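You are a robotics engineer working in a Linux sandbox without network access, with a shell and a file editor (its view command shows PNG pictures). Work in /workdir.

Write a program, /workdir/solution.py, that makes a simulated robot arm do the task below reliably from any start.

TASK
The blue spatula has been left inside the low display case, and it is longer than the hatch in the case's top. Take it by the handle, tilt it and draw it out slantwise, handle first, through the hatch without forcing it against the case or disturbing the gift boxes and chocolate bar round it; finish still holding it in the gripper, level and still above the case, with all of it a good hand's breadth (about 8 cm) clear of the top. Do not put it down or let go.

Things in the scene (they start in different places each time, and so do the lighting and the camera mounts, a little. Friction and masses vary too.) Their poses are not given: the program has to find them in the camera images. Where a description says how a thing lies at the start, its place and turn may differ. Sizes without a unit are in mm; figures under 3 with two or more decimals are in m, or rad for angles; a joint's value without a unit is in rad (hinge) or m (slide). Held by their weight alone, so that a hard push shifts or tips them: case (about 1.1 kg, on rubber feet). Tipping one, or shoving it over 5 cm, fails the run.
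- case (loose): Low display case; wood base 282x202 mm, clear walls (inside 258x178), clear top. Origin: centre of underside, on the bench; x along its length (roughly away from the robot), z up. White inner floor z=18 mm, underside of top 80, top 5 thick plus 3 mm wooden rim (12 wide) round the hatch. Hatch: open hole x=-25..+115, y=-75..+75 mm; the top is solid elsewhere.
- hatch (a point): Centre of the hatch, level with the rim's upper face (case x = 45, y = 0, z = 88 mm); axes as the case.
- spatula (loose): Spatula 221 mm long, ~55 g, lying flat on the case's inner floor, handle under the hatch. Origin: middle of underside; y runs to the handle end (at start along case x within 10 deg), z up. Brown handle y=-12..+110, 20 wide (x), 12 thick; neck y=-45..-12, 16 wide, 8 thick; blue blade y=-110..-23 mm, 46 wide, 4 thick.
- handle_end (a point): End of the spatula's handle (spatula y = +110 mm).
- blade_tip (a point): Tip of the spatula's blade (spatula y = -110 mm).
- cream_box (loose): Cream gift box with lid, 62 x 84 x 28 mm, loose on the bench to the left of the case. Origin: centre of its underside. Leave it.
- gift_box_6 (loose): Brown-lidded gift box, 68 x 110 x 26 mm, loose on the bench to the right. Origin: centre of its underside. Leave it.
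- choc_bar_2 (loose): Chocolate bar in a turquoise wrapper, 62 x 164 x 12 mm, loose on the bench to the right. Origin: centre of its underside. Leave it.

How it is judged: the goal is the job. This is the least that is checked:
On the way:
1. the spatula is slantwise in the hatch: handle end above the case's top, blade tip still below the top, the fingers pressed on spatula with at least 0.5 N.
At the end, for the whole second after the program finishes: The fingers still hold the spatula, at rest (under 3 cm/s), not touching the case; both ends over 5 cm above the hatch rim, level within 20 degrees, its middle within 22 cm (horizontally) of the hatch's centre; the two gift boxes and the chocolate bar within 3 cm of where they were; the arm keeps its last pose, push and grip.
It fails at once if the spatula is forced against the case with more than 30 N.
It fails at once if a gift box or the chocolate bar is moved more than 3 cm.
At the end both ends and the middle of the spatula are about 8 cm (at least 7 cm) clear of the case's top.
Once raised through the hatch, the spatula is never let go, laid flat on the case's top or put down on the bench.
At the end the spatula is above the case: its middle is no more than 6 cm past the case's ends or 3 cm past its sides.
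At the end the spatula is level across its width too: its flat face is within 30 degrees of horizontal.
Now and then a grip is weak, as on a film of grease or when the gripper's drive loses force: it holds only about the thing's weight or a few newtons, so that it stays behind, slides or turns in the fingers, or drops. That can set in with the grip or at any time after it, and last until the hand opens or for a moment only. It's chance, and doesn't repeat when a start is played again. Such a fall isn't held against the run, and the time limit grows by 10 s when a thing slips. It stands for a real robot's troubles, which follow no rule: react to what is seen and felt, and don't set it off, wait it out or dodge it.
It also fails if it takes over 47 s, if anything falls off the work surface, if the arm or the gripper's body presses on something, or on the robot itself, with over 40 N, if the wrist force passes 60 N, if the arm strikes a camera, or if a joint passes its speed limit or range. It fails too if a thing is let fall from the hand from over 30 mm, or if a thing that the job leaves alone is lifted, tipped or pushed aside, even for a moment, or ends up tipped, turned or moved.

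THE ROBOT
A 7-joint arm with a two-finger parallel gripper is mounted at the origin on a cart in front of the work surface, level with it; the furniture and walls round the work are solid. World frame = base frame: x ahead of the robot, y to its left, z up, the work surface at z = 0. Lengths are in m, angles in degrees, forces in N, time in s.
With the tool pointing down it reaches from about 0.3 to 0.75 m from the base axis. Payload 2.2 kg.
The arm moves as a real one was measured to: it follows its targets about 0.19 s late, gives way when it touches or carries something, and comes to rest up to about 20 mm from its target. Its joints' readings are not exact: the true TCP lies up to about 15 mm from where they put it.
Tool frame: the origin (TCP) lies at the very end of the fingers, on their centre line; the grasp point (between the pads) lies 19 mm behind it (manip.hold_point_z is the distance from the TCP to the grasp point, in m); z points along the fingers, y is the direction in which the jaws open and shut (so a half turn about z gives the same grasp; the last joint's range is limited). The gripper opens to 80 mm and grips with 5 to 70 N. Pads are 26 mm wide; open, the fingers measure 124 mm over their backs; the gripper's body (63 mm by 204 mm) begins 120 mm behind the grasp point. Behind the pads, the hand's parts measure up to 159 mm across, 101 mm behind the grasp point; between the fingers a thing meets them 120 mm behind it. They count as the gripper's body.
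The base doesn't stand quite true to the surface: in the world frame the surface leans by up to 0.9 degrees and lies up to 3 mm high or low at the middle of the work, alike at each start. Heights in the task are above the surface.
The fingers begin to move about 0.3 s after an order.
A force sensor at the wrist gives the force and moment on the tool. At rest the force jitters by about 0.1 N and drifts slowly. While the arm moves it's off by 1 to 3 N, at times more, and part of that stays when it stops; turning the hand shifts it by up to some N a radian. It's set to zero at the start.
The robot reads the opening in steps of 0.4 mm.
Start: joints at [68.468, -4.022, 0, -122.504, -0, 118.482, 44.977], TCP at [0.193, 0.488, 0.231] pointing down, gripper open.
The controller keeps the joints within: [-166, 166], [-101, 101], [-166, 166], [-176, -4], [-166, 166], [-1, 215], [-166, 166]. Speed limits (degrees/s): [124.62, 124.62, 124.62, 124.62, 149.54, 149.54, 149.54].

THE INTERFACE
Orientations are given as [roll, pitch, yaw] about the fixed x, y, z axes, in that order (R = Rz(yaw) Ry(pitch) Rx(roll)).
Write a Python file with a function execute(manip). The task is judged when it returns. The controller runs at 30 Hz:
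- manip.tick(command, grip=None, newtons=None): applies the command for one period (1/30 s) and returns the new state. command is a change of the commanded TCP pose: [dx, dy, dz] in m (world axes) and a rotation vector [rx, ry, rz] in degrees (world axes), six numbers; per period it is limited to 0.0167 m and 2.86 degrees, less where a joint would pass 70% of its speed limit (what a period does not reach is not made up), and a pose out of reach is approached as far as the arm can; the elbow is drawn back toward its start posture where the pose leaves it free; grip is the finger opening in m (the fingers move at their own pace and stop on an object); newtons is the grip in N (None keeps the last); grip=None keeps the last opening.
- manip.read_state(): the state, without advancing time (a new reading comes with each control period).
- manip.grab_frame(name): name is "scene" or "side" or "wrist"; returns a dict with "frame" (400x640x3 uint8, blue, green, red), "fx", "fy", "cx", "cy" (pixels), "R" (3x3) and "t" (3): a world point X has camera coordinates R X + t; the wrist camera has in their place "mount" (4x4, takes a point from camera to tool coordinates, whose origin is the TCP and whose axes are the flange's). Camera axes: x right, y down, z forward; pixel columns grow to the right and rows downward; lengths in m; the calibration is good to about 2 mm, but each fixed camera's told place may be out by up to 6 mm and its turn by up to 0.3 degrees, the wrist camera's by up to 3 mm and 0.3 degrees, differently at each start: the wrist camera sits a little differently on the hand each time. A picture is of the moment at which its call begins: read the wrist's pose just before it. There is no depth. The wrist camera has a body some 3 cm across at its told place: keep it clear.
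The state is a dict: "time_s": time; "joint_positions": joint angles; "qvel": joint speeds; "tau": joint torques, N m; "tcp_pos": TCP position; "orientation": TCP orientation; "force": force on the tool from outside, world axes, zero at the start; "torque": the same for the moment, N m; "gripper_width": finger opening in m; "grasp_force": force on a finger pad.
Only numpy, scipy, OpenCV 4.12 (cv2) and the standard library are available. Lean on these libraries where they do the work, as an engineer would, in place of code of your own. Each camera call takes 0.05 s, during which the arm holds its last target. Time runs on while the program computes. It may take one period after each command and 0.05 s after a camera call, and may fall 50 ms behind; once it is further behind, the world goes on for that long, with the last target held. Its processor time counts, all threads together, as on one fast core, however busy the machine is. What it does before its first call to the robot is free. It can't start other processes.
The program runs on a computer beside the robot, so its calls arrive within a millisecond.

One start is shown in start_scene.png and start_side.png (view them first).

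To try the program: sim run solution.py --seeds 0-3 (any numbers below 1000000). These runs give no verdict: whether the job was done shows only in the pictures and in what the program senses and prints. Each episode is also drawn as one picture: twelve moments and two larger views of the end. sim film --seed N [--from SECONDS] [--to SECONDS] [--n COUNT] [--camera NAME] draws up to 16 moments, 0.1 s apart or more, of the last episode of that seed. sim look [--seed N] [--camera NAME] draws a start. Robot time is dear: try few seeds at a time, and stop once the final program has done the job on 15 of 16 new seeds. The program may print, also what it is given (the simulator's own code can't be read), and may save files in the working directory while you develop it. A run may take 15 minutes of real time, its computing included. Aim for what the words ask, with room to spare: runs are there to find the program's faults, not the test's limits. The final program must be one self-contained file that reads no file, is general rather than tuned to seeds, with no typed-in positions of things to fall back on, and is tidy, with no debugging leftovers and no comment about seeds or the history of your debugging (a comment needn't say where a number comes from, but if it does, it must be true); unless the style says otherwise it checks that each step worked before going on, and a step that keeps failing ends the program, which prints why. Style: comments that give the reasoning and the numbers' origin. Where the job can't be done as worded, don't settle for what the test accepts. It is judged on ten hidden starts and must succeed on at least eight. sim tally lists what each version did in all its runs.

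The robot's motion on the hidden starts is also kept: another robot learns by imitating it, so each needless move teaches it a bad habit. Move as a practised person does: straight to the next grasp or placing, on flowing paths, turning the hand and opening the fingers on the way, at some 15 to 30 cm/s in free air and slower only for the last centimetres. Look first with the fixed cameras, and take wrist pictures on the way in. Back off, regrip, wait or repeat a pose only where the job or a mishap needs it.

View /workdir/start_scene.png

View /workdir/start_side.png

```bash
cd /workdir; ls -la; sim --help; nproc; python3 -c "import scipy,cv2,sys;print(sys.version,scipy.__version__)"; python3 -c "import matplotlib"
```

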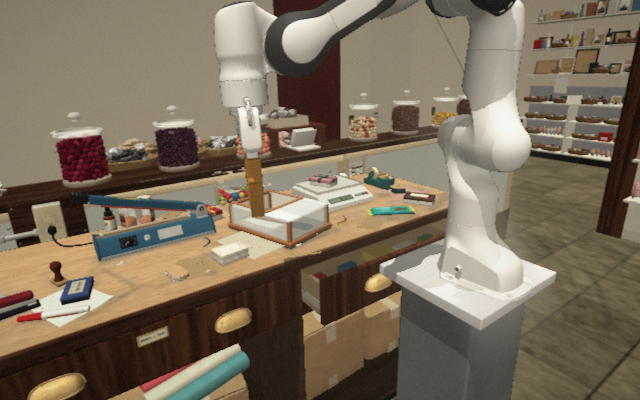

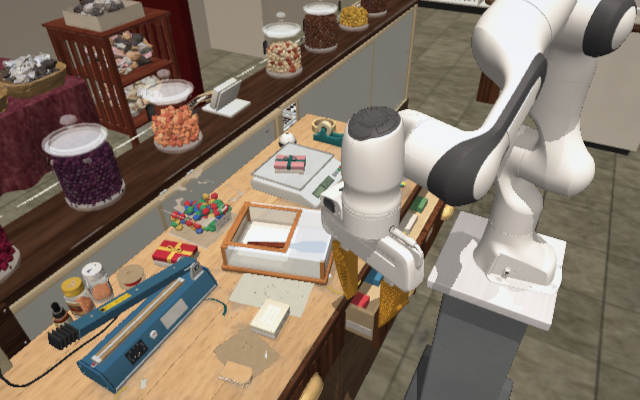

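```text
total 808
drwxr-xr-x  3 agent agent   4096 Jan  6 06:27 .
drwxr-xr-x 23 root  root    4096 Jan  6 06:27 ..
drwxr-xr-x  2 agent agent   4096 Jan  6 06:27 pics
-rw-r--r--  1 agent agent 425380 Jan  1  1970 start_scene.png
-rw-r--r--  1 agent agent 385679 Jan  1  1970 start_side.png
usage: sim [-h] {run,look,film,tally} ...

positional arguments:
  {run,look,film,tally}

options:
  -h, --help            show this help message and exit
4
3.13.15 (main, Aug  5 2026, 12:25:43) [GCC 15.3.0] 1.16.1
Traceback (most recent call last):
  File "<string>", line 1, in <module>
    import matplotlib
ModuleNotFoundError: No module named 'matplotlib'
```

```bash
cd /workdir; sim run --help; sim look --help; sim film --help; ls pics
cat > probe.py <<'E'
import numpy as np, pickle, time, os
def execute(manip):
    s=manip.read_state(); print(s, manip.hold_point_z, [a for a in dir(manip) if not a.startswith('_')])
    d={n:manip.grab_frame(n) for n in ('scene','side','wrist')}
    for n in d: print(n,{k:v for k,v in d[n].items() if k!='frame'})
    d['s']=s
    os.makedirs('d',exist_ok=True)
    pickle.dump(d,open('d/start_%d.pkl'%int(time.time()*1000),'wb'))
E
sim run probe.py --seeds 0-0; ls d pics
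```

```text
usage: sim run [-h] [--seeds SEEDS] [--film] program

positional arguments:
  program

options:
  -h, --help     show this help message and exit
  --seeds SEEDS
  --film
usage: sim look [-h] [--seed SEED] [--camera CAMERA]

options:
  -h, --help       show this help message and exit
  --seed SEED
  --camera CAMERA
usage: sim film [-h] [--seed SEED] [--from START] [--to STOP] [--n N]
                [--camera CAMERA]

options:
  -h, --help       show this help message and exit
  --seed SEED
  --from START
  --to STOP
  --n N
  --camera CAMERA
seed 0: ran (1.51 s, 0.06 s of it while the program computed)
  peaks (forces smoothed over 0.04 s; joint_speed as a share of its limit): {'wrist_N': 0.04, 'joint_speed': 0.0}
  printed:
    {'time_s': 0.0, 'joint_positions': array([ 6.84681844e+01, -3.63912535e+00,  5.53394127e-04, -1.22452928e+02,
           -1.78978410e-03,  1.18481992e+02,  4.49777265e+01]), 'qvel': array([-0.08624471, -0.04878663, -0.07004311,  0.03561446,  0.05277913,
            0.13126437,  0.010928  ]), 'tau': array([  0.26443467, -29.01586781,   0.24744938,  23.08875415,
             0.56892948,   2.50590025,  -0.06187828]), 'tcp_pos': array([0.19257112, 0.48806912, 0.22800613]), 'orientation': array([179.99839353,   0.33181093,  68.46905037]), 'force': array([0., 0., 0.]), 'torque': array([-0.00414314, -0.00267994, -0.00623195]), 'grasp_force': 0.0, 'gripper_width': 0.08043} 0.0189 ['MotionError', 'grab_frame', 'hold_point_z', 'read_state', 'tick']
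    scene {'fx': 383.4184623409579, 'fy': 383.4184623409579, 'cx': 318.0535579948805, 'cy': 192.80193256778546, 'R': array([[-0.59982671, -0.79953109, -0.03095094],
           [-0.23114645,  0.21018504, -0.94994398],
           [ 0.76601517, -0.56264757, -0.31088337]]), 't': array([0.35276825, 0.1599985 , 0.9961586 ])}
    side {'fx': 462.3846624533246, 'fy': 462.3846624533246, 'cx': 319.350984787982, 'cy': 198.90138944660492, 'R': array([[-0.88271798, -0.46949397, -0.01960538],
           [-0.27193119,  0.54440703, -0.79352027],
           [ 0.38322629, -0.6951233 , -0.60822793]]), 't': array([0.47042087, 0.14357466, 1.25567807])}
    wrist {'fx': 367.9195107025198, 'fy': 367.9195107025198, 'cx': 321.1235034702169, 'cy': 195.8015716267794, 'mount': array([[ 5.81686823e-05, -9.74818036e-01, -2.23001778e-01,
             6.56938075e-02],
           [ 9.99999929e-01,  1.39817632e-04, -3.50347303e-04,
             6.03444946e-03],
           [ 3.72704450e-04, -2.23001742e-01,  9.74817975e-01,
            -1.85592277e-01],
           [ 0.00000000e+00,  0.00000000e+00,  0.00000000e+00,
             1.00000000e+00]])}
1 run
d:
start_1799216913046.pkl

pics:
```

```bash
cd /workdir; sim look --seed 1 --camera side; sim look --seed 2 --camera wrist; sim look --seed 2 --camera side;sim look --seed 3 --camera side; sim look --seed 3 --camera scene; ls pics . ; python3 -c "
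import pickle,glob,cv2,numpy as np
d=pickle.load(open(glob.glob('d/*')[0],'rb'))
for n in ('scene','side'):
  print(-d[n]['R'].T@d[n]['t'])
a=cv2.resize(d['side']['frame'][170:310,190:370],None,fx=5,fy=5,interpolation=cv2.INTER_CUBIC)
b=cv2.resize(d['scene']['frame'][150:290,190:370],None,fx=5,fy=5,interpolation=cv2.INTER_CUBIC)
cv2.imwrite('z.png',np.hstack([a,b]));cv2.imwrite('w.png',d['wrist']['frame'])"
```

View /workdir/z.png

View /workdir/w.png

```text
picture: /workdir/pics/look_1.png
picture: /workdir/pics/look_2.png
picture: /workdir/pics/look_3.png
picture: /workdir/pics/look_4.png
picture: /workdir/pics/look_5.png
.:
d
pics
probe.py
start_scene.png
start_side.png

pics:
look_1.png
look_2.png
look_3.png
look_4.png
look_5.png
[-0.5144897   0.80890612  0.47259726]
[-0.02691746  1.01554779  0.88689065]
```

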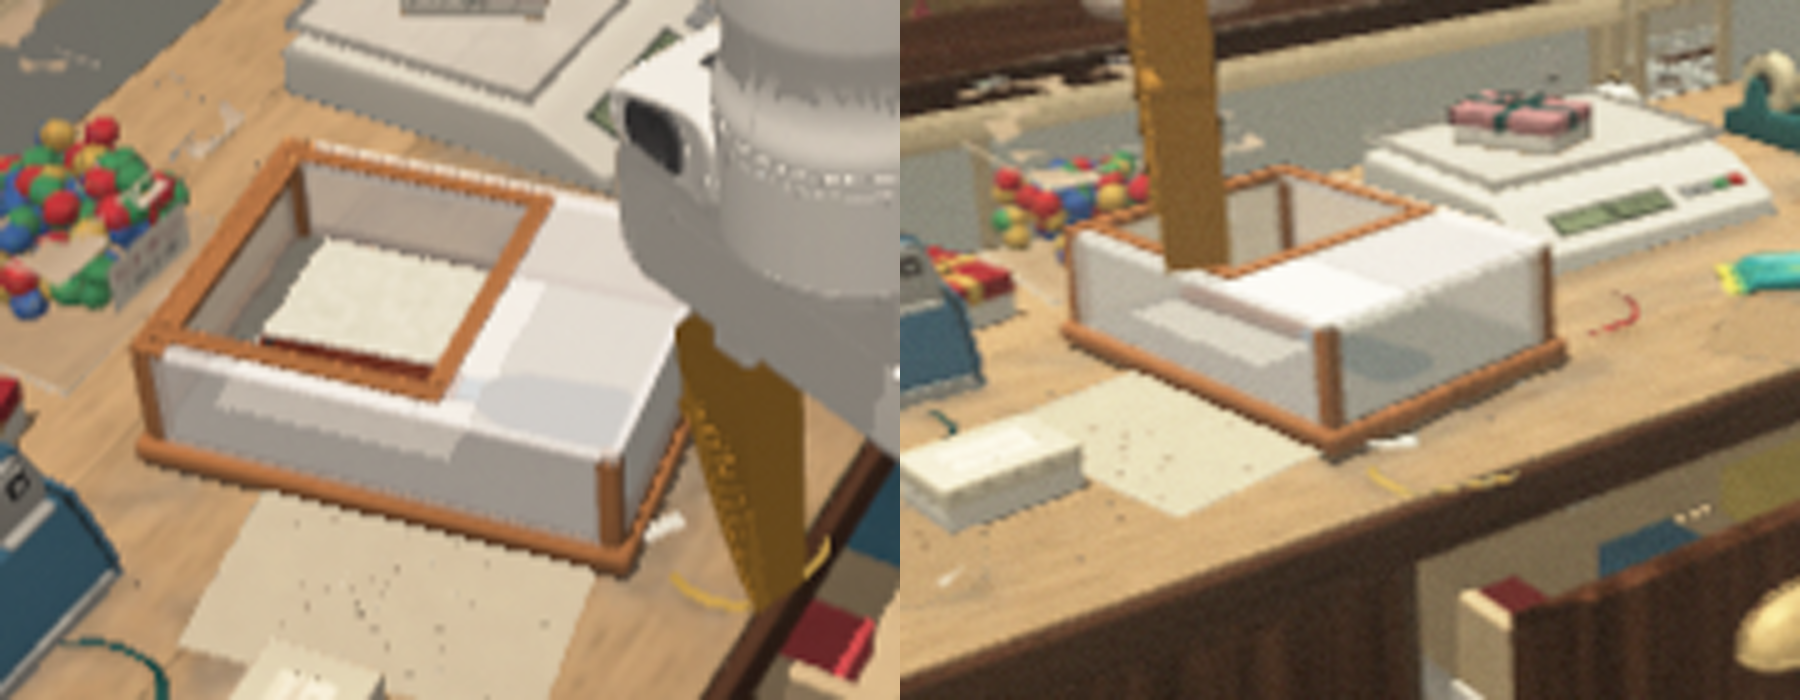

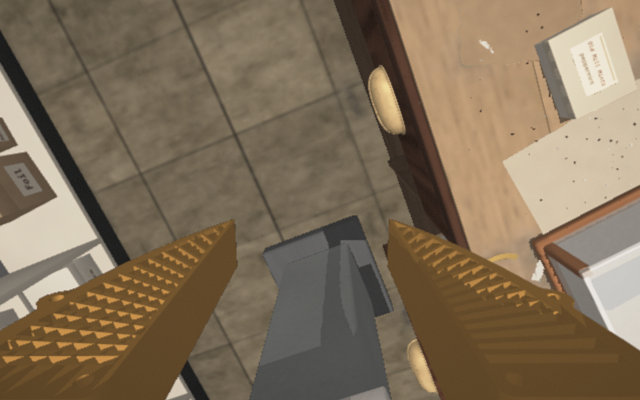

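```bash
cd /workdir; sim run probe.py --seeds 1-8 | grep -c ran; python3 -c "
import pickle,glob,cv2,numpy as np
ims=[]
for f in sorted(glob.glob('d/start*')):
  d=pickle.load(open(f,'rb'))
  print(np.round(-d['side']['R'].T@d['side']['t'],3), d['s']['tcp_pos'], d['wrist']['mount'][:3,3])
  ims.append(cv2.resize(d['side']['frame'][160:320,180:380],None,fx=3,fy=3,interpolation=cv2.INTER_CUBIC))
cv2.imwrite('z.png',np.vstack([np.hstack(ims[i:i+3]) for i in (0,3,6)]))"
```

View /workdir/z.png

```text
8
[-0.027  1.016  0.887] [0.19257112 0.48806912 0.22800613] [ 0.06569381  0.00603445 -0.18559228]
[-0.004  1.016  0.905] [0.19256953 0.4880758  0.22800467] [ 0.06569484  0.0060363  -0.18559109]
[-0.027  1.013  0.902] [0.19257111 0.4880723  0.22800423] [ 0.06569393  0.00603498 -0.18559194]
[-0.01   1.021  0.91 ] [0.19257252 0.48807055 0.22800186] [ 0.06569373  0.00603533 -0.18559172]
[-0.021  1.022  0.911] [0.19257159 0.48807405 0.22800583] [ 0.06569342  0.00603539 -0.18559168]
[0.002 1.01  0.896] [0.19256867 0.488067   0.22800206] [ 0.06569487  0.00603573 -0.18559145]
[-0.024  1.011  0.911] [0.19257841 0.48807128 0.2280069 ] [ 0.06569368  0.00603519 -0.18559181]
[-0.025  0.997  0.881] [0.19257267 0.48806428 0.22799772] [ 0.06569294  0.00603598 -0.18559131]
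[1.000e-03 1.024e+00 9.040e-01] [0.19257829 0.48807461 0.22800833] [ 0.06569461  0.00603637 -0.18559105]
```

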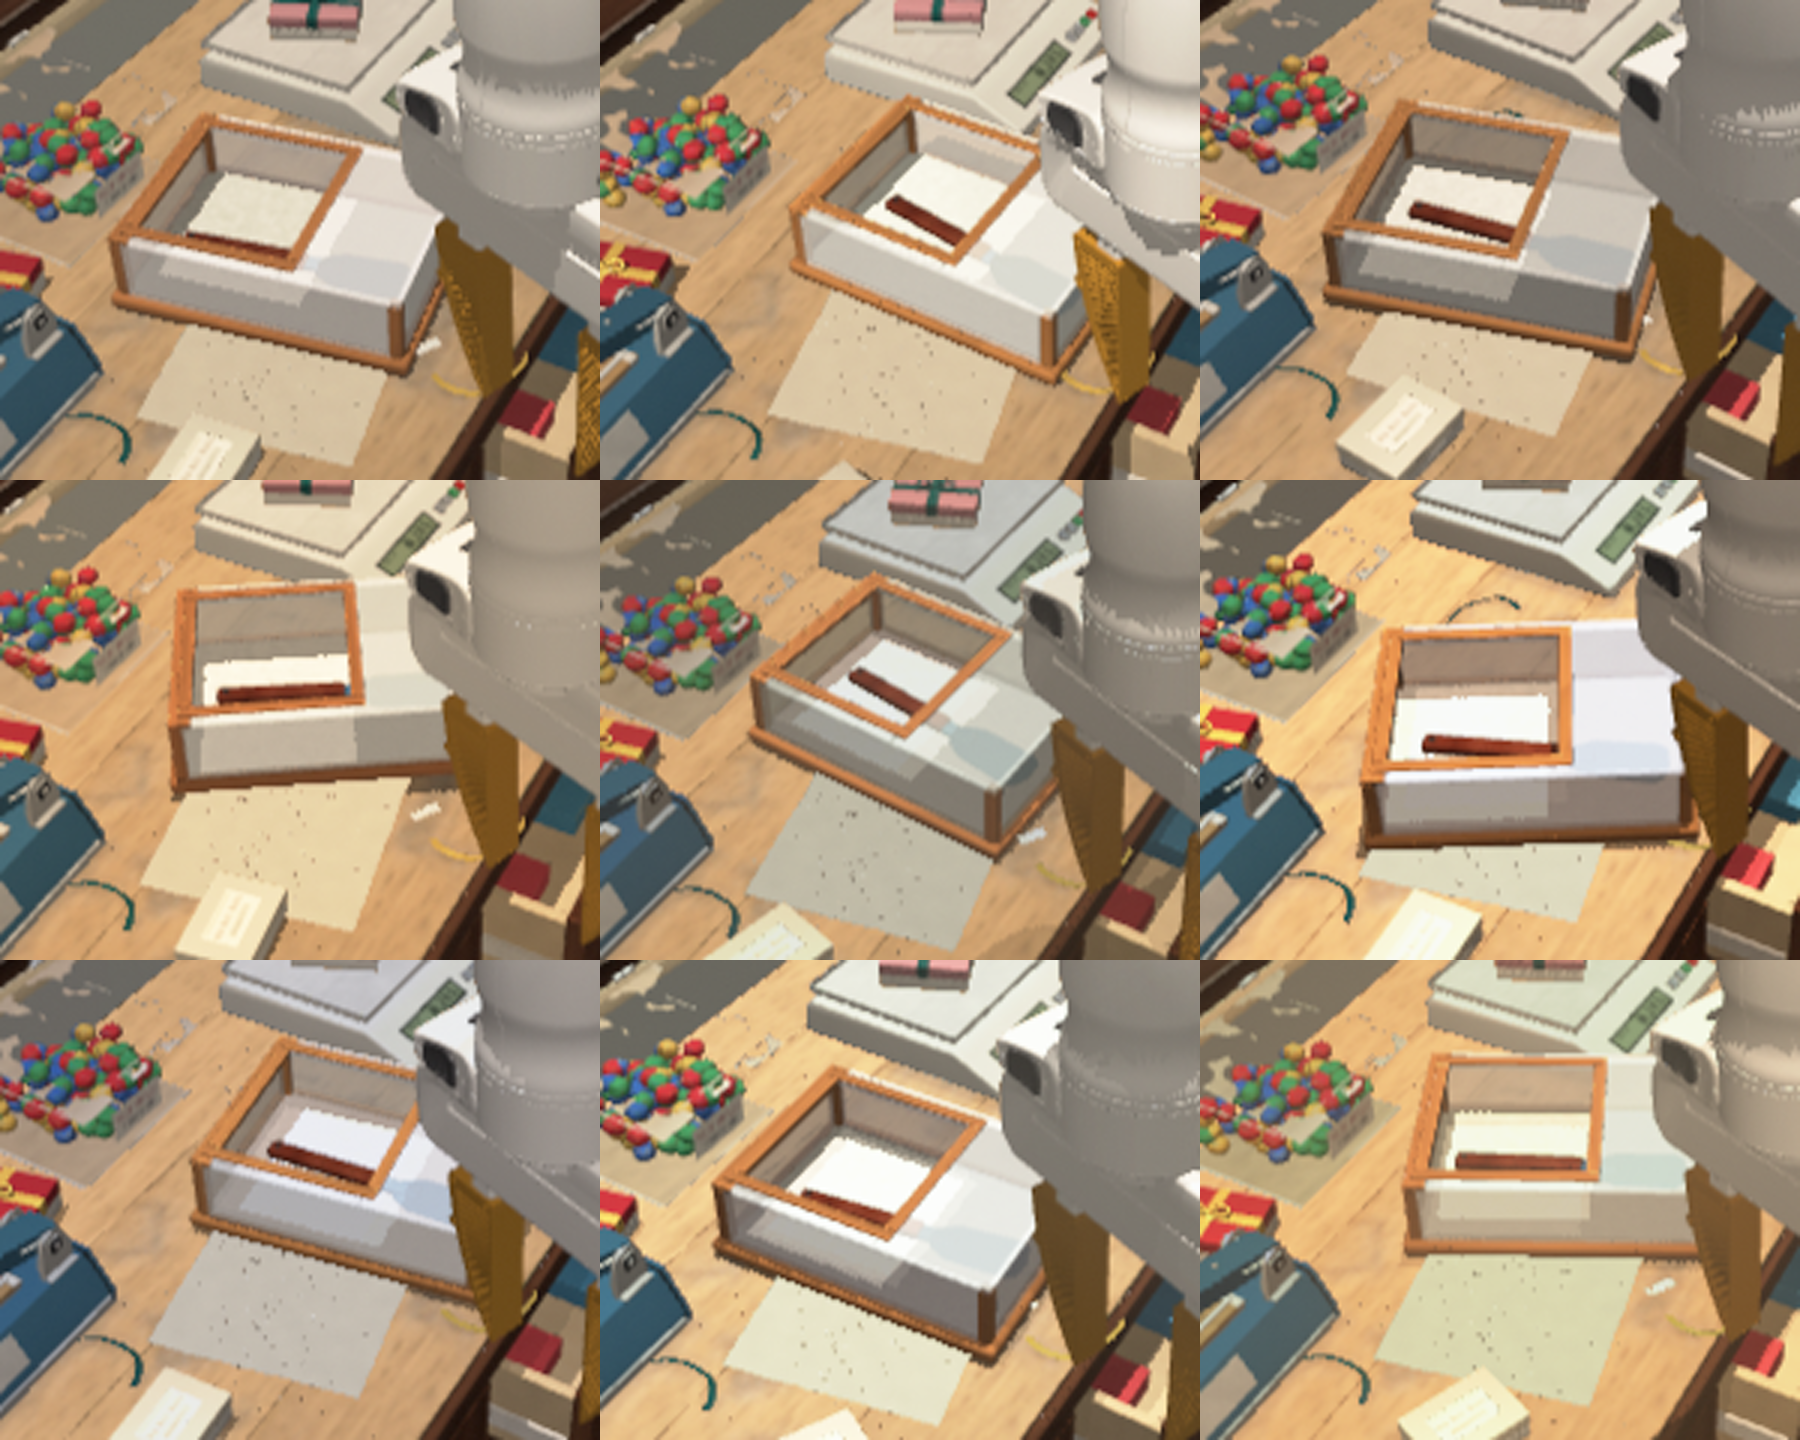

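```bash
cd /workdir; cat > t1.py <<'E'
import pickle,glob,cv2,numpy as np,time
def top_view(cam,z,x0,y0,step,nx,ny):
    K=np.array([[cam['fx'],0,cam['cx']],[0,cam['fy'],cam['cy']],[0,0,1]])
    R,t=cam['R'],cam['t']
    H=K@np.column_stack([R[:,0]*step,R[:,1]*step,R@[x0,y0,z]+t])
    return cv2.warpPerspective(cam['frame'],H,(nx,ny),flags=cv2.INTER_LINEAR|cv2.WARP_INVERSE_MAP)
ims=[];ss=[]
for f in sorted(glob.glob('d/start*')):
  d=pickle.load(open(f,'rb'))
  a=top_view(d['side'],.088,.25,-.3,.002,300,300); ims.append(a)
  b=a.astype(np.float32)+8
  ss.append(np.clip(np.log(b[...,2]/b[...,0])*180,0,255).astype(np.uint8))
g=lambda ims:np.vstack([np.hstack(ims[i:i+3]) for i in (0,3,6)])
cv2.imwrite('z.png',np.hstack([g(ims),cv2.cvtColor(g(ss),cv2.COLOR_GRAY2BGR)]))
E
python3 t1.py
```

View /workdir/z.png

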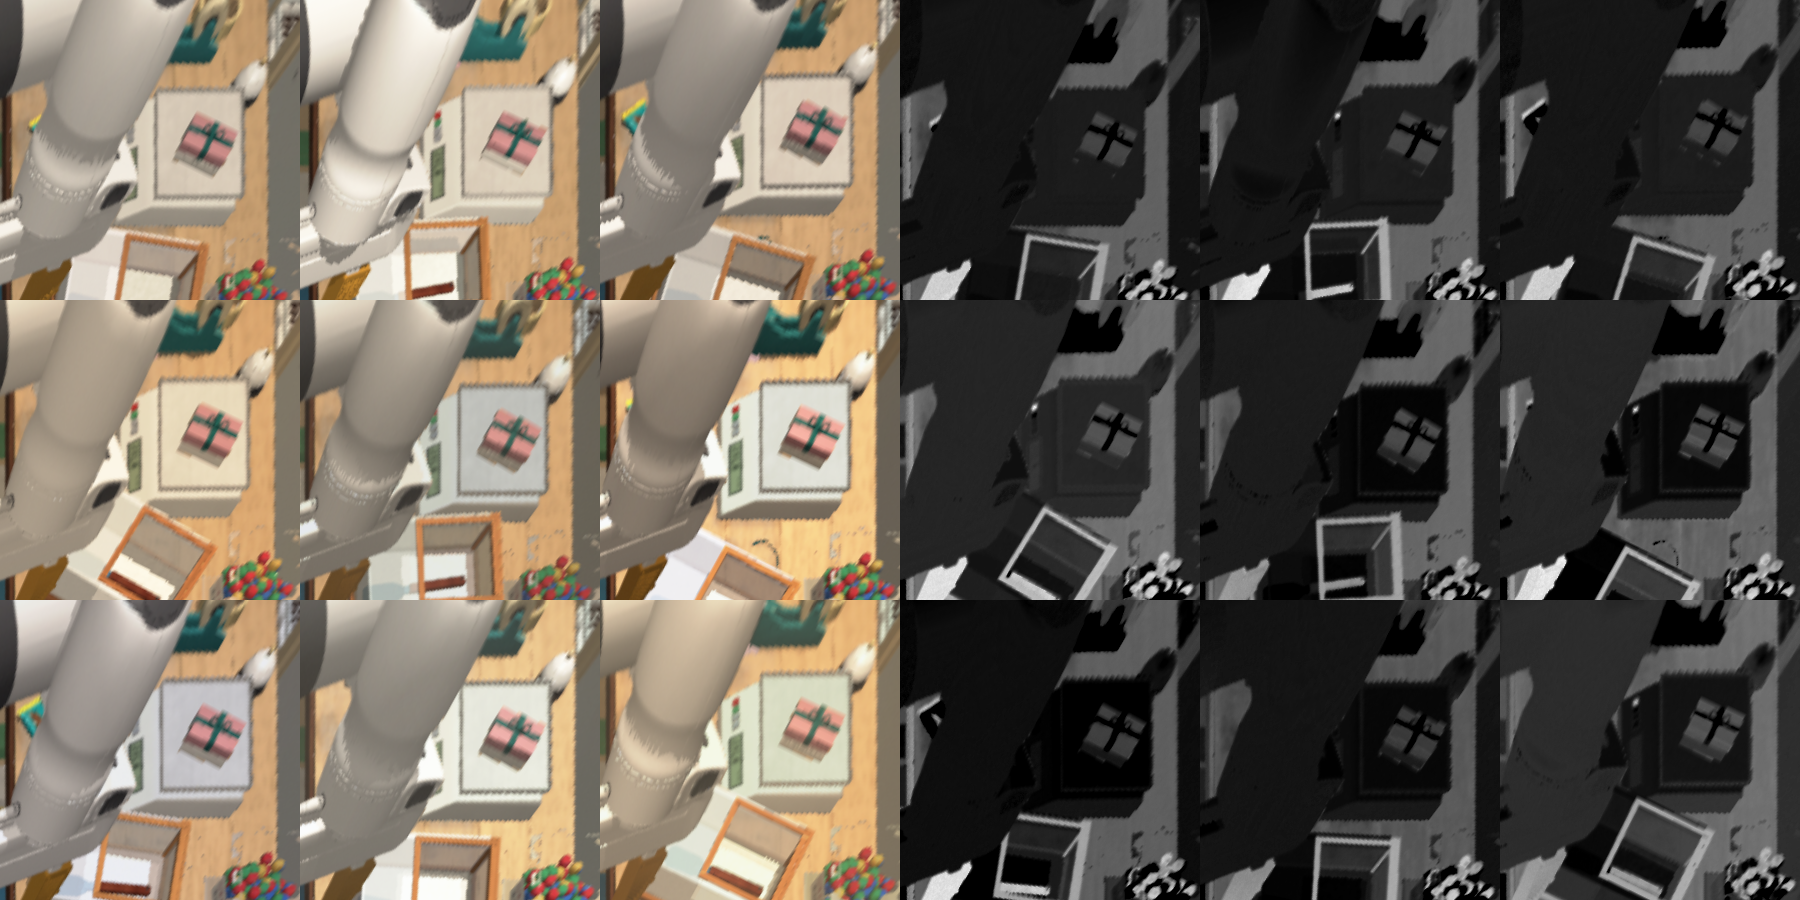

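```bash
cd /workdir; cat > lib1.py <<'E'
import cv2,numpy as np
from scipy.spatial.transform import Rotation as Rot
cv2.setNumThreads(1)
def top_view(img,cam,z,x0,y0,step,nx,ny):
    K=np.array([[cam['fx'],0,cam['cx']],[0,cam['fy'],cam['cy']],[0,0,1]])
    R,t=cam['R'],cam['t']
    H=K@np.column_stack([R[:,0]*step,R[:,1]*step,R@[x0,y0,z]+t])
    return cv2.warpPerspective(img,H,(nx,ny),flags=cv2.INTER_LINEAR|cv2.WARP_INVERSE_MAP)
def coarse(cam):
    step=.004;x0,y0=.2,-.65
    b=top_view(cam['frame'],cam,.088,x0,y0,step,175,325).astype(np.float32)+8
    w=np.clip(np.log(b[...,2]/b[...,0]),.3,1.0)
    g=(np.arange(65)-32)*step; X,Y=np.meshgrid(g,g); res=[]
    for yaw in np.radians(np.arange(-45,45,3.)):
        c,s=np.cos(yaw),np.sin(yaw)
        d=np.maximum(abs(c*X+s*Y)-.076,abs(c*Y-s*X)-.081)
        ring=np.clip((.006-abs(d))/step+.5,0,1); band=(abs(d)<.018)*(1-ring)
        T=(ring/ring.sum()-band/band.sum()).astype(np.float32)
        r=cv2.matchTemplate(w,T,cv2.TM_CCORR); _,m,_,l=cv2.minMaxLoc(r)
        res.append((m,x0+(l[0]+32)*step,y0+(l[1]+32)*step,yaw))
    return max(res)
E
python3 -c "
from lib1 import *
import pickle,glob,time
for f in sorted(glob.glob('d/start*')):
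  d=pickle.load(open(f,'rb'));t=time.time();r=coarse(d['side']);print(np.round(r,3),np.degrees(r[3]),np.degrees(np.arctan2(r[2],r[1])),time.time()-t,np.round(coarse(d['scene']),3))
"
(cat lib1.py; cat <<'E'
import pickle,time
def execute(manip):
    cam=manip.grab_frame('side'); m,x,y,yaw=coarse(cam)
    s=manip.read_state(); p=s['tcp_pos'].copy(); R=Rot.from_euler('xyz',s['orientation'],degrees=True)
    log=[];fr=[]
    def shot():
        s=manip.read_state(); fr.append((s,manip.grab_frame('wrist')))
    def move(p1,R1,T,grip=None,every=0):
        nonlocal p,R
        p0,R0=p.copy(),R; rv=(R1*R0.inv()).as_rotvec(); n=int(T*30)
        for i in range(1,n+1):
            u=i/n;u=u**3*(10-15*u+6*u*u)
            q=p0+(p1-p0)*u; Q=Rot.from_rotvec(rv*u)*R0
            s=manip.tick(np.r_[q-p,(Q*R.inv()).as_rotvec(degrees=True)],grip=grip); p,R=q,Q
            log.append((s,p,R.as_quat()))
            if every and i%every==0: shot()
    G=Rot.from_euler('xyz',[np.pi,0,yaw]); e=np.array([np.cos(yaw),np.sin(yaw),0])
    h=np.array([x,y,0])-.01*e
    move(h+[0,0,.17],G,2.4,.05,12); move(p,G,.8); shot()
    move(h+[0,0,.11],G,.8); move(p,G,.6); shot()
    move(h+[0,0,.06],G,.8); move(p,G,.6); shot()
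    pickle.dump((log,fr,(x,y,yaw),cam),open('d/hover_%d.pkl'%int(time.time()*1000),'wb'))
E
) > p2.py; sim run p2.py --seeds 0-3
python3 -c "
from lib1 import *
import pickle,glob
np.set_printoptions(precision=1,suppress=True,linewidth=200)
ims=[]
for f in sorted(glob.glob('d/hover*')):
  log,fr,c,_=pickle.load(open(f,'rb'))
  ims.append(np.hstack([fr[i][1]['frame'] for i in (3,6,8)]))
  for s,p,q in log[::8]:
    print(round(s['time_s'],2),p*1e3,(s['tcp_pos']-p)*1e3,(Rot.from_euler('xyz',s['orientation'],degrees=True)*Rot.from_quat(q).inv()).as_rotvec(degrees=True),s['force'],round(s['gripper_width'],4))
  print()
cv2.imwrite('z.png',np.vstack(ims))
"
```

View /workdir/z.png

```text
[0.347 0.568 0.262 0.157] 9.0 24.76234562051556 0.08072400093078613 [0.207 0.56  0.25  0.157]
[ 0.353  0.54   0.23  -0.052] -3.0000000000000004 23.07041224982465 0.09053301811218262 [0.23  0.516 0.234 0.   ]
[0.367 0.568 0.278 0.314] 18.0 26.078818610811464 0.07927203178405762 [0.258 0.568 0.282 0.314]
[0.398 0.56  0.226 0.576] 33.0 21.977595214892276 0.0851736068725586 [0.267 0.552 0.234 0.524]
[ 0.353  0.568  0.218 -0.052] -3.0000000000000004 20.99694286167033 0.06599950790405273 [ 0.229  0.568  0.218 -0.052]
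[0.395 0.528 0.306 0.524] 29.999999999999996 30.09424147644501 0.07439088821411133 [0.276 0.532 0.306 0.524]
[0.278 0.532 0.222 0.157] 9.0 22.650447159981653 0.07841277122497559 [0.217 0.536 0.218 0.157]
[0.357 0.556 0.262 0.052] 3.0000000000000004 25.230892838940964 0.09448027610778809 [0.226 0.536 0.266 0.052]
[0.327 0.56  0.206 0.471] 27.0 20.196405975712178 0.07839345932006836 [0.236 0.572 0.21  0.419]
seed 0: ran (7.8 s)
  peaks (forces smoothed over 0.04 s; joint_speed as a share of its limit): {'wrist_N': 1.36, 'joint_speed': 0.17}
seed 1: ran (7.8 s)
  peaks (forces smoothed over 0.04 s; joint_speed as a share of its limit): {'wrist_N': 1.42, 'joint_speed': 0.18}
seed 2: ran (7.8 s)
  peaks (forces smoothed over 0.04 s; joint_speed as a share of its limit): {'wrist_N': 1.36, 'joint_speed': 0.18}
seed 3: ran (7.8 s)
  peaks (forces smoothed over 0.04 s; joint_speed as a share of its limit): {'wrist_N': 1.37, 'joint_speed': 0.17}
seed 0 drawn, picture: /workdir/pics/film_13_0.png
seed 1 drawn, picture: /workdir/pics/film_13_1.png
seed 2 drawn, picture: /workdir/pics/film_13_2.png
seed 3 drawn, picture: /workdir/pics/film_13_3.png
4 run
0.08 [192.6 488.1 228. ] [-0.  0.  0.] [0. 0. 0.] [-0.1  0.1 -0. ] 0.0804
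0.35 [198.3 483.8 227.1] [-5.8  4.3  0.9] [-0.   0.   0.6] [-0.2  0.1  0.1] 0.0804
0.67 [224.7 464.2 222.8] [-21.3  18.6   4.3] [-0.1  0.1  1.8] [-0.9  0.8 -0.6] 0.0532
0.98 [275.5 426.3 214.6] [-29.3  26.7   3.1] [-1.   0.6  2.2] [ 0.4  0.  -0. ] 0.0502
1.25 [344.2 375.1 203.5] [-46.5  40.7   5.8] [-1.1  0.8  4. ] [-0.8  1.   0.3] 0.0502
1.57 [418.2 319.9 191.5] [-43.8  30.8  10.3] [-0.5  0.7  3.8] [-0.3  0.8 -0.3] 0.0502
1.88 [483.5 271.3 181. ] [-39.2  15.7   7.4] [-0.7  0.1  2.8] [-0.6  0.9  1.9] 0.0502
2.15 [528.4 237.8 173.7] [-37.4  12.8   6.1] [-0.9  0.2  2.5] [ 0.1  1.9 -0.5] 0.0502
2.47 [548.8 222.7 170.5] [-16.5  -0.1   1.4] [-1.   0.   0.6] [ 0.2 -0.7 -0.3] 0.0502
2.78 [551.6 220.6 170. ] [-4.7 -5.7 -1.1] [-1.1 -0.2 -0.4] [-0.1  0.2  0.4] 0.0502
3.05 [551.6 220.6 170. ] [-3.9 -4.  -1. ] [-0.9 -0.2 -0.3] [-0.3 -0.1 -0.1] 0.0502
3.32 [551.6 220.6 170. ] [-4.  -2.9 -1.3] [-0.7 -0.1 -0.3] [-0.3  0.2 -0. ] 0.0502
3.63 [551.6 220.6 170. ] [-4.1 -2.1 -1.5] [-0.4  0.  -0.3] [ 0.1  0.2 -0.2] 0.0502
3.9 [551.6 220.6 153.5] [-4.5 -1.6 14.1] [-0.3  0.2 -0.2] [-0.5  0.3  0.2] 0.0502
4.17 [551.6 220.6 119.1] [-2.1 -1.3 29.6] [-0.5  0.3 -0.2] [-0.2  0.3  0.7] 0.0502
4.43 [551.6 220.6 110. ] [-1.2 -2.1  3.8] [-1.   0.5 -0.2] [-0.1 -0.3 -0.4] 0.0502
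4.7 [551.6 220.6 110. ] [-1.1 -1.8 -2.4] [-1.   0.7 -0.2] [-0.2 -0.1  0.1] 0.0502
4.97 [551.6 220.6 110. ] [-1.1 -1.3 -2.7] [-0.8  0.8 -0.2] [-0.2 -0.2  0.1] 0.0502
5.28 [551.6 220.6 102.4] [-1.3 -0.6  4.8] [-0.6  0.8 -0.2] [-0.2  0.1  0.1] 0.0502
5.55 [551.6 220.6  73.8] [-0.8 -0.1 25.4] [-0.4  0.5 -0.2] [ 0.7 -0.2  1.3] 0.0502
5.82 [551.6 220.6  60. ] [-1.8 -1.   9.3] [-0.6  0.6 -0.2] [-0.8  0.1 -1.1] 0.0502
6.08 [551.6 220.6  60. ] [-2.2 -1.1 -2.1] [-0.6  0.8 -0.2] [ 0.1 -0.1  0.5] 0.0502
6.35 [551.6 220.6  60. ] [-2.1 -0.6 -2.2] [-0.5  0.8 -0.2] [-0.5  0.  -0.2] 0.0502

0.08 [192.6 488.1 228. ] [-0.  0. -0.] [-0.  0.  0.] [-0.1 -0.1  0.1] 0.0804
0.35 [198.4 484.4 227.1] [-5.9  3.6  0.9] [-0.  0.  1.] [-0.1  0.2  0.1] 0.0804
0.67 [225.3 467.7 222.8] [-21.3  15.4   4.9] [-0.   0.1  3.9] [-0.8  0.9  0.5] 0.0532
0.98 [277.  435.5 214.6] [-30.2  20.1   6. ] [-0.7  0.7  5.9] [-1.3 -0.5 -1.4] 0.0502
1.25 [346.9 392.  203.5] [-50.2  31.   10.5] [-0.5  0.9  9.2] [-1.3  0.7  0.2] 0.0502
1.57 [422.3 345.  191.5] [-48.   21.8   8.5] [-0.3  0.7  8.9] [-0.9 -0.  -0.1] 0.0502
1.88 [488.8 303.6 181. ] [-39.9  10.2   7.2] [-0.7  0.1  7. ] [ 1.3 -0.7 -0.5] 0.0502
2.15 [534.5 275.1 173.7] [-36.8   8.4   5.6] [-0.9  0.2  6.4] [-0.6  0.8 -0.7] 0.0502
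2.47 [555.2 262.2 170.5] [-15.   -2.    0.5] [-0.9 -0.2  3.3] [ 0.6 -0.1 -0.2] 0.0502
2.78 [558.1 260.4 170. ] [-2.6 -6.3 -1.8] [-1.  -0.5  1.6] [ 0.8 -0.3 -0.8] 0.0502
3.05 [558.1 260.4 170. ] [-2.  -4.2 -1.8] [-0.7 -0.5  1.4] [ 0.4 -0.4  0. ] 0.0502
3.32 [558.1 260.4 170. ] [-2.3 -2.8 -2.1] [-0.4 -0.3  1.3] [ 0.5 -0.7 -0.2] 0.0502
3.63 [558.1 260.4 170. ] [-2.6 -1.7 -2.3] [-0.1 -0.2  1.2] [-0.1 -0.4 -0.5] 0.0502
3.9 [558.1 260.4 153.5] [-3.  -1.1 13.3] [ 0.  -0.   1.1] [ 0.3 -0.6 -0. ] 0.0502
4.17 [558.1 260.4 119.1] [-2.5 -1.2 28.9] [-0.3  0.5  1.1] [ 0.2 -1.4  0.6] 0.0502
4.43 [558.1 260.4 110. ] [-1.5 -1.7  3.3] [-0.7  0.7  1.1] [-0.2 -0.  -1. ] 0.0502
4.7 [558.1 260.4 110. ] [-1.4 -1.2 -3. ] [-0.6  0.9  1.1] [-0.  -0.4  0.3] 0.0502
4.97 [558.1 260.4 110. ] [-1.5 -0.5 -3.2] [-0.4  0.9  1. ] [ 0.2 -0.2 -0. ] 0.0502
5.28 [558.1 260.4 102.4] [-1.5 -0.2  4.2] [-0.4  1.   1. ] [ 0.2 -0.4 -0.1] 0.0502
5.55 [558.1 260.4  73.8] [-1.2  0.2 24.9] [-0.2  0.7  1. ] [0.3 0.2 1.8] 0.0502
5.82 [558.1 260.4  60. ] [-2.1 -0.7  8.8] [-0.3  0.7  1. ] [ 0.3 -0.8 -0.2] 0.0502
6.08 [558.1 260.4  60. ] [-2.4 -0.9 -2.6] [-0.4  0.9  1. ] [0.3 0.2 0. ] 0.0502
6.35 [558.1 260.4  60. ] [-2.2 -0.8 -2.6] [-0.4  0.9  1. ] [ 0.3  0.  -0.1] 0.0502

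0.08 [192.6 488.1 228. ] [-0.  0.  0.] [0. 0. 0.] [-0.  -0.1  0.1] 0.0804
0.35 [198.5 484.6 227.1] [-5.9  3.4  0.9] [-0.   0.   0.8] [-0.2  0.  -0. ] 0.0804
0.67 [225.3 469.  222.8] [-21.7  14.4   5. ] [-0.   0.1  3.2] [-0.5  0.7 -0.1] 0.0532
0.98 [277.1 438.9 214.6] [-31.1  18.3   7. ] [-0.6  0.6  4.9] [ 0.2  0.7 -0.7] 0.0502
1.25 [347.1 398.1 203.5] [-51.1  28.4  11.5] [-0.4  0.8  7.9] [-1.4 -0.1  0.8] 0.0502
1.57 [422.6 354.1 191.5] [-48.9  19.    7.5] [-0.3  0.7  7.7] [-0.5 -1.9 -0.1] 0.0502
1.88 [489.1 315.4 181. ] [-39.9   8.7   7.4] [-0.7  0.1  6.2] [ 0.1 -1.9 -2.4] 0.0502
2.15 [534.9 288.7 173.7] [-36.5   7.3   5.5] [-0.8  0.1  5.7] [-1.   0.   0.5] 0.0502
2.47 [555.6 276.6 170.5] [-14.3  -2.3   0.4] [-0.8 -0.3  3. ] [ 0.1 -0.5 -0.3] 0.0502
2.78 [558.5 274.9 170. ] [-2.  -6.  -1.9] [-0.8 -0.6  1.5] [ 0.1 -0.7 -0.4] 0.0502
3.05 [558.5 274.9 170. ] [-1.4 -3.8 -1.9] [-0.6 -0.6  1.3] [-0.1 -0.5 -0.3] 0.0502
3.32 [558.5 274.9 170. ] [-1.8 -2.4 -2.1] [-0.3 -0.4  1.2] [ 0.1 -0.6 -0.3] 0.0502
3.63 [558.5 274.9 170. ] [-2.  -1.3 -2.4] [ 0.  -0.3  1.1] [ 0.  -0.5 -0.6] 0.0502
3.9 [558.5 274.9 153.5] [-2.6 -0.6 13.2] [ 0.2 -0.1  1.1] [-0.1 -0.2  0.2] 0.0502
4.17 [558.5 274.9 119.1] [-2.6 -0.9 28.8] [-0.2  0.5  1.1] [ 0.6  0.1 -0. ] 0.0502
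4.43 [558.5 274.9 110. ] [-1.5 -1.2  3.3] [-0.6  0.7  1.1] [-0.4 -0.1 -0.6] 0.0502
4.7 [558.5 274.9 110. ] [-1.4 -0.7 -3. ] [-0.5  0.9  1. ] [-0.2 -0.   0.3] 0.0502
4.97 [558.5 274.9 110. ] [-1.4 -0.2 -3.2] [-0.3  0.9  1. ] [-0.3 -0.  -0.2] 0.0502
5.28 [558.5 274.9 102.4] [-1.4 -0.1  4.2] [-0.3  0.9  1. ] [-0.1 -0.1 -0.6] 0.0502
5.55 [558.5 274.9  73.8] [-1.1  0.3 24.9] [-0.1  0.7  1. ] [ 0.8 -0.5 -0.2] 0.0502
5.82 [558.5 274.9  60. ] [-2.  -0.6  8.7] [-0.3  0.7  1. ] [ 0.4 -0.5 -1.2] 0.0502
6.08 [558.5 274.9  60. ] [-2.3 -0.8 -2.6] [-0.4  0.9  1. ] [-0.1  0.  -0.2] 0.0502
6.35 [558.5 274.9  60. ] [-2.  -0.7 -2.6] [-0.3  0.9  1. ] [-0.   0.3 -0.3] 0.0502

0.08 [192.6 488.1 228. ] [-0.  0.  0.] [ 0. -0.  0.] [ 0.1 -0.1 -0.1] 0.0804
0.35 [198.  483.9 227.1] [-5.4  4.1  0.9] [-0.   0.   1.1] [-0.1 -0.1 -0.1] 0.0804
0.67 [222.7 465.  222.8] [-19.1  17.6   4.3] [-0.1  0.1  4.9] [-0.4  1.3  0.1] 0.0532
0.98 [270.5 428.6 214.6] [-26.6  25.4   2.9] [-0.9  0.9  6.8] [-1.   0.6  1.9] 0.0502
1.25 [335.1 379.3 203.5] [-43.1  39.    5.6] [-1.   1.1 10.8] [-1.  -0.2 -0.9] 0.0502
1.57 [404.7 326.2 191.5] [-40.2  30.    9.1] [-0.5  1.  10.4] [-0.9  0.6  0. ] 0.0502
1.88 [466.  279.4 181. ] [-36.4  15.8   7. ] [-0.4  0.5  7.9] [ 0.6 -0.8  1.3] 0.0502
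2.15 [508.2 247.1 173.7] [-34.7  10.9   5.5] [-1.   0.3  7.4] [-0.5 -0.3 -0.5] 0.0502
2.47 [527.3 232.6 170.5] [-16.3  -1.5   1.4] [-1.1  0.3  3.8] [-0.1 -0.8 -0.7] 0.0502
2.78 [530.  230.5 170. ] [-5.6 -7.3 -1. ] [-1.2  0.2  1.7] [ 0.2 -0.  -0.5] 0.0502
3.05 [530.  230.5 170. ] [-4.9 -5.9 -1. ] [-1.1  0.2  1.4] [-0.1 -0.6  0. ] 0.0502
3.32 [530.  230.5 170. ] [-5.1 -4.9 -1.1] [-0.9  0.3  1.4] [ 0.  -0.5  0.1] 0.0502
3.63 [530.  230.5 170. ] [-5.2 -4.4 -1.3] [-0.8  0.3  1.3] [ 0.1 -0.5  0.3] 0.0502
3.9 [530.  230.5 153.5] [-5.6 -4.1 14.3] [-0.7  0.5  1.3] [-0.3 -0.2  0.9] 0.0502
4.17 [530.  230.5 119.1] [-1.7 -3.3 29.4] [-0.9  0.3  1.3] [-2.2  0.5  1. ] 0.0502
4.43 [530.  230.5 110. ] [-0.9 -4.3  3.8] [-1.4  0.5  1.3] [-0.4 -0.2 -0.8] 0.0502
4.7 [530.  230.5 110. ] [-0.7 -4.1 -2.4] [-1.4  0.7  1.3] [-0.2 -0.3  0.8] 0.0502
4.97 [530.  230.5 110. ] [-0.8 -3.6 -2.6] [-1.2  0.7  1.3] [-0.  -0.3  0.2] 0.0502
5.28 [530.  230.5 102.4] [-0.9 -3.   4.9] [-1.1  0.8  1.3] [-0.  -0.3  0.3] 0.0502
5.55 [530.  230.5  73.8] [-0.4 -2.5 25.4] [-0.9  0.4  1.3] [-0.8  0.   1. ] 0.0502
5.82 [530.  230.5  60. ] [-1.4 -3.6  9.3] [-1.1  0.5  1.3] [ 0.  -0.3 -1.1] 0.0502
6.08 [530.  230.5  60. ] [-1.8 -3.7 -2.2] [-1.2  0.7  1.3] [-0.4 -0.2  0.2] 0.0502
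6.35 [530.  230.5  60. ] [-1.6 -3.3 -2.2] [-1.1  0.7  1.3] [0.1 0.  0. ] 0.0502
```

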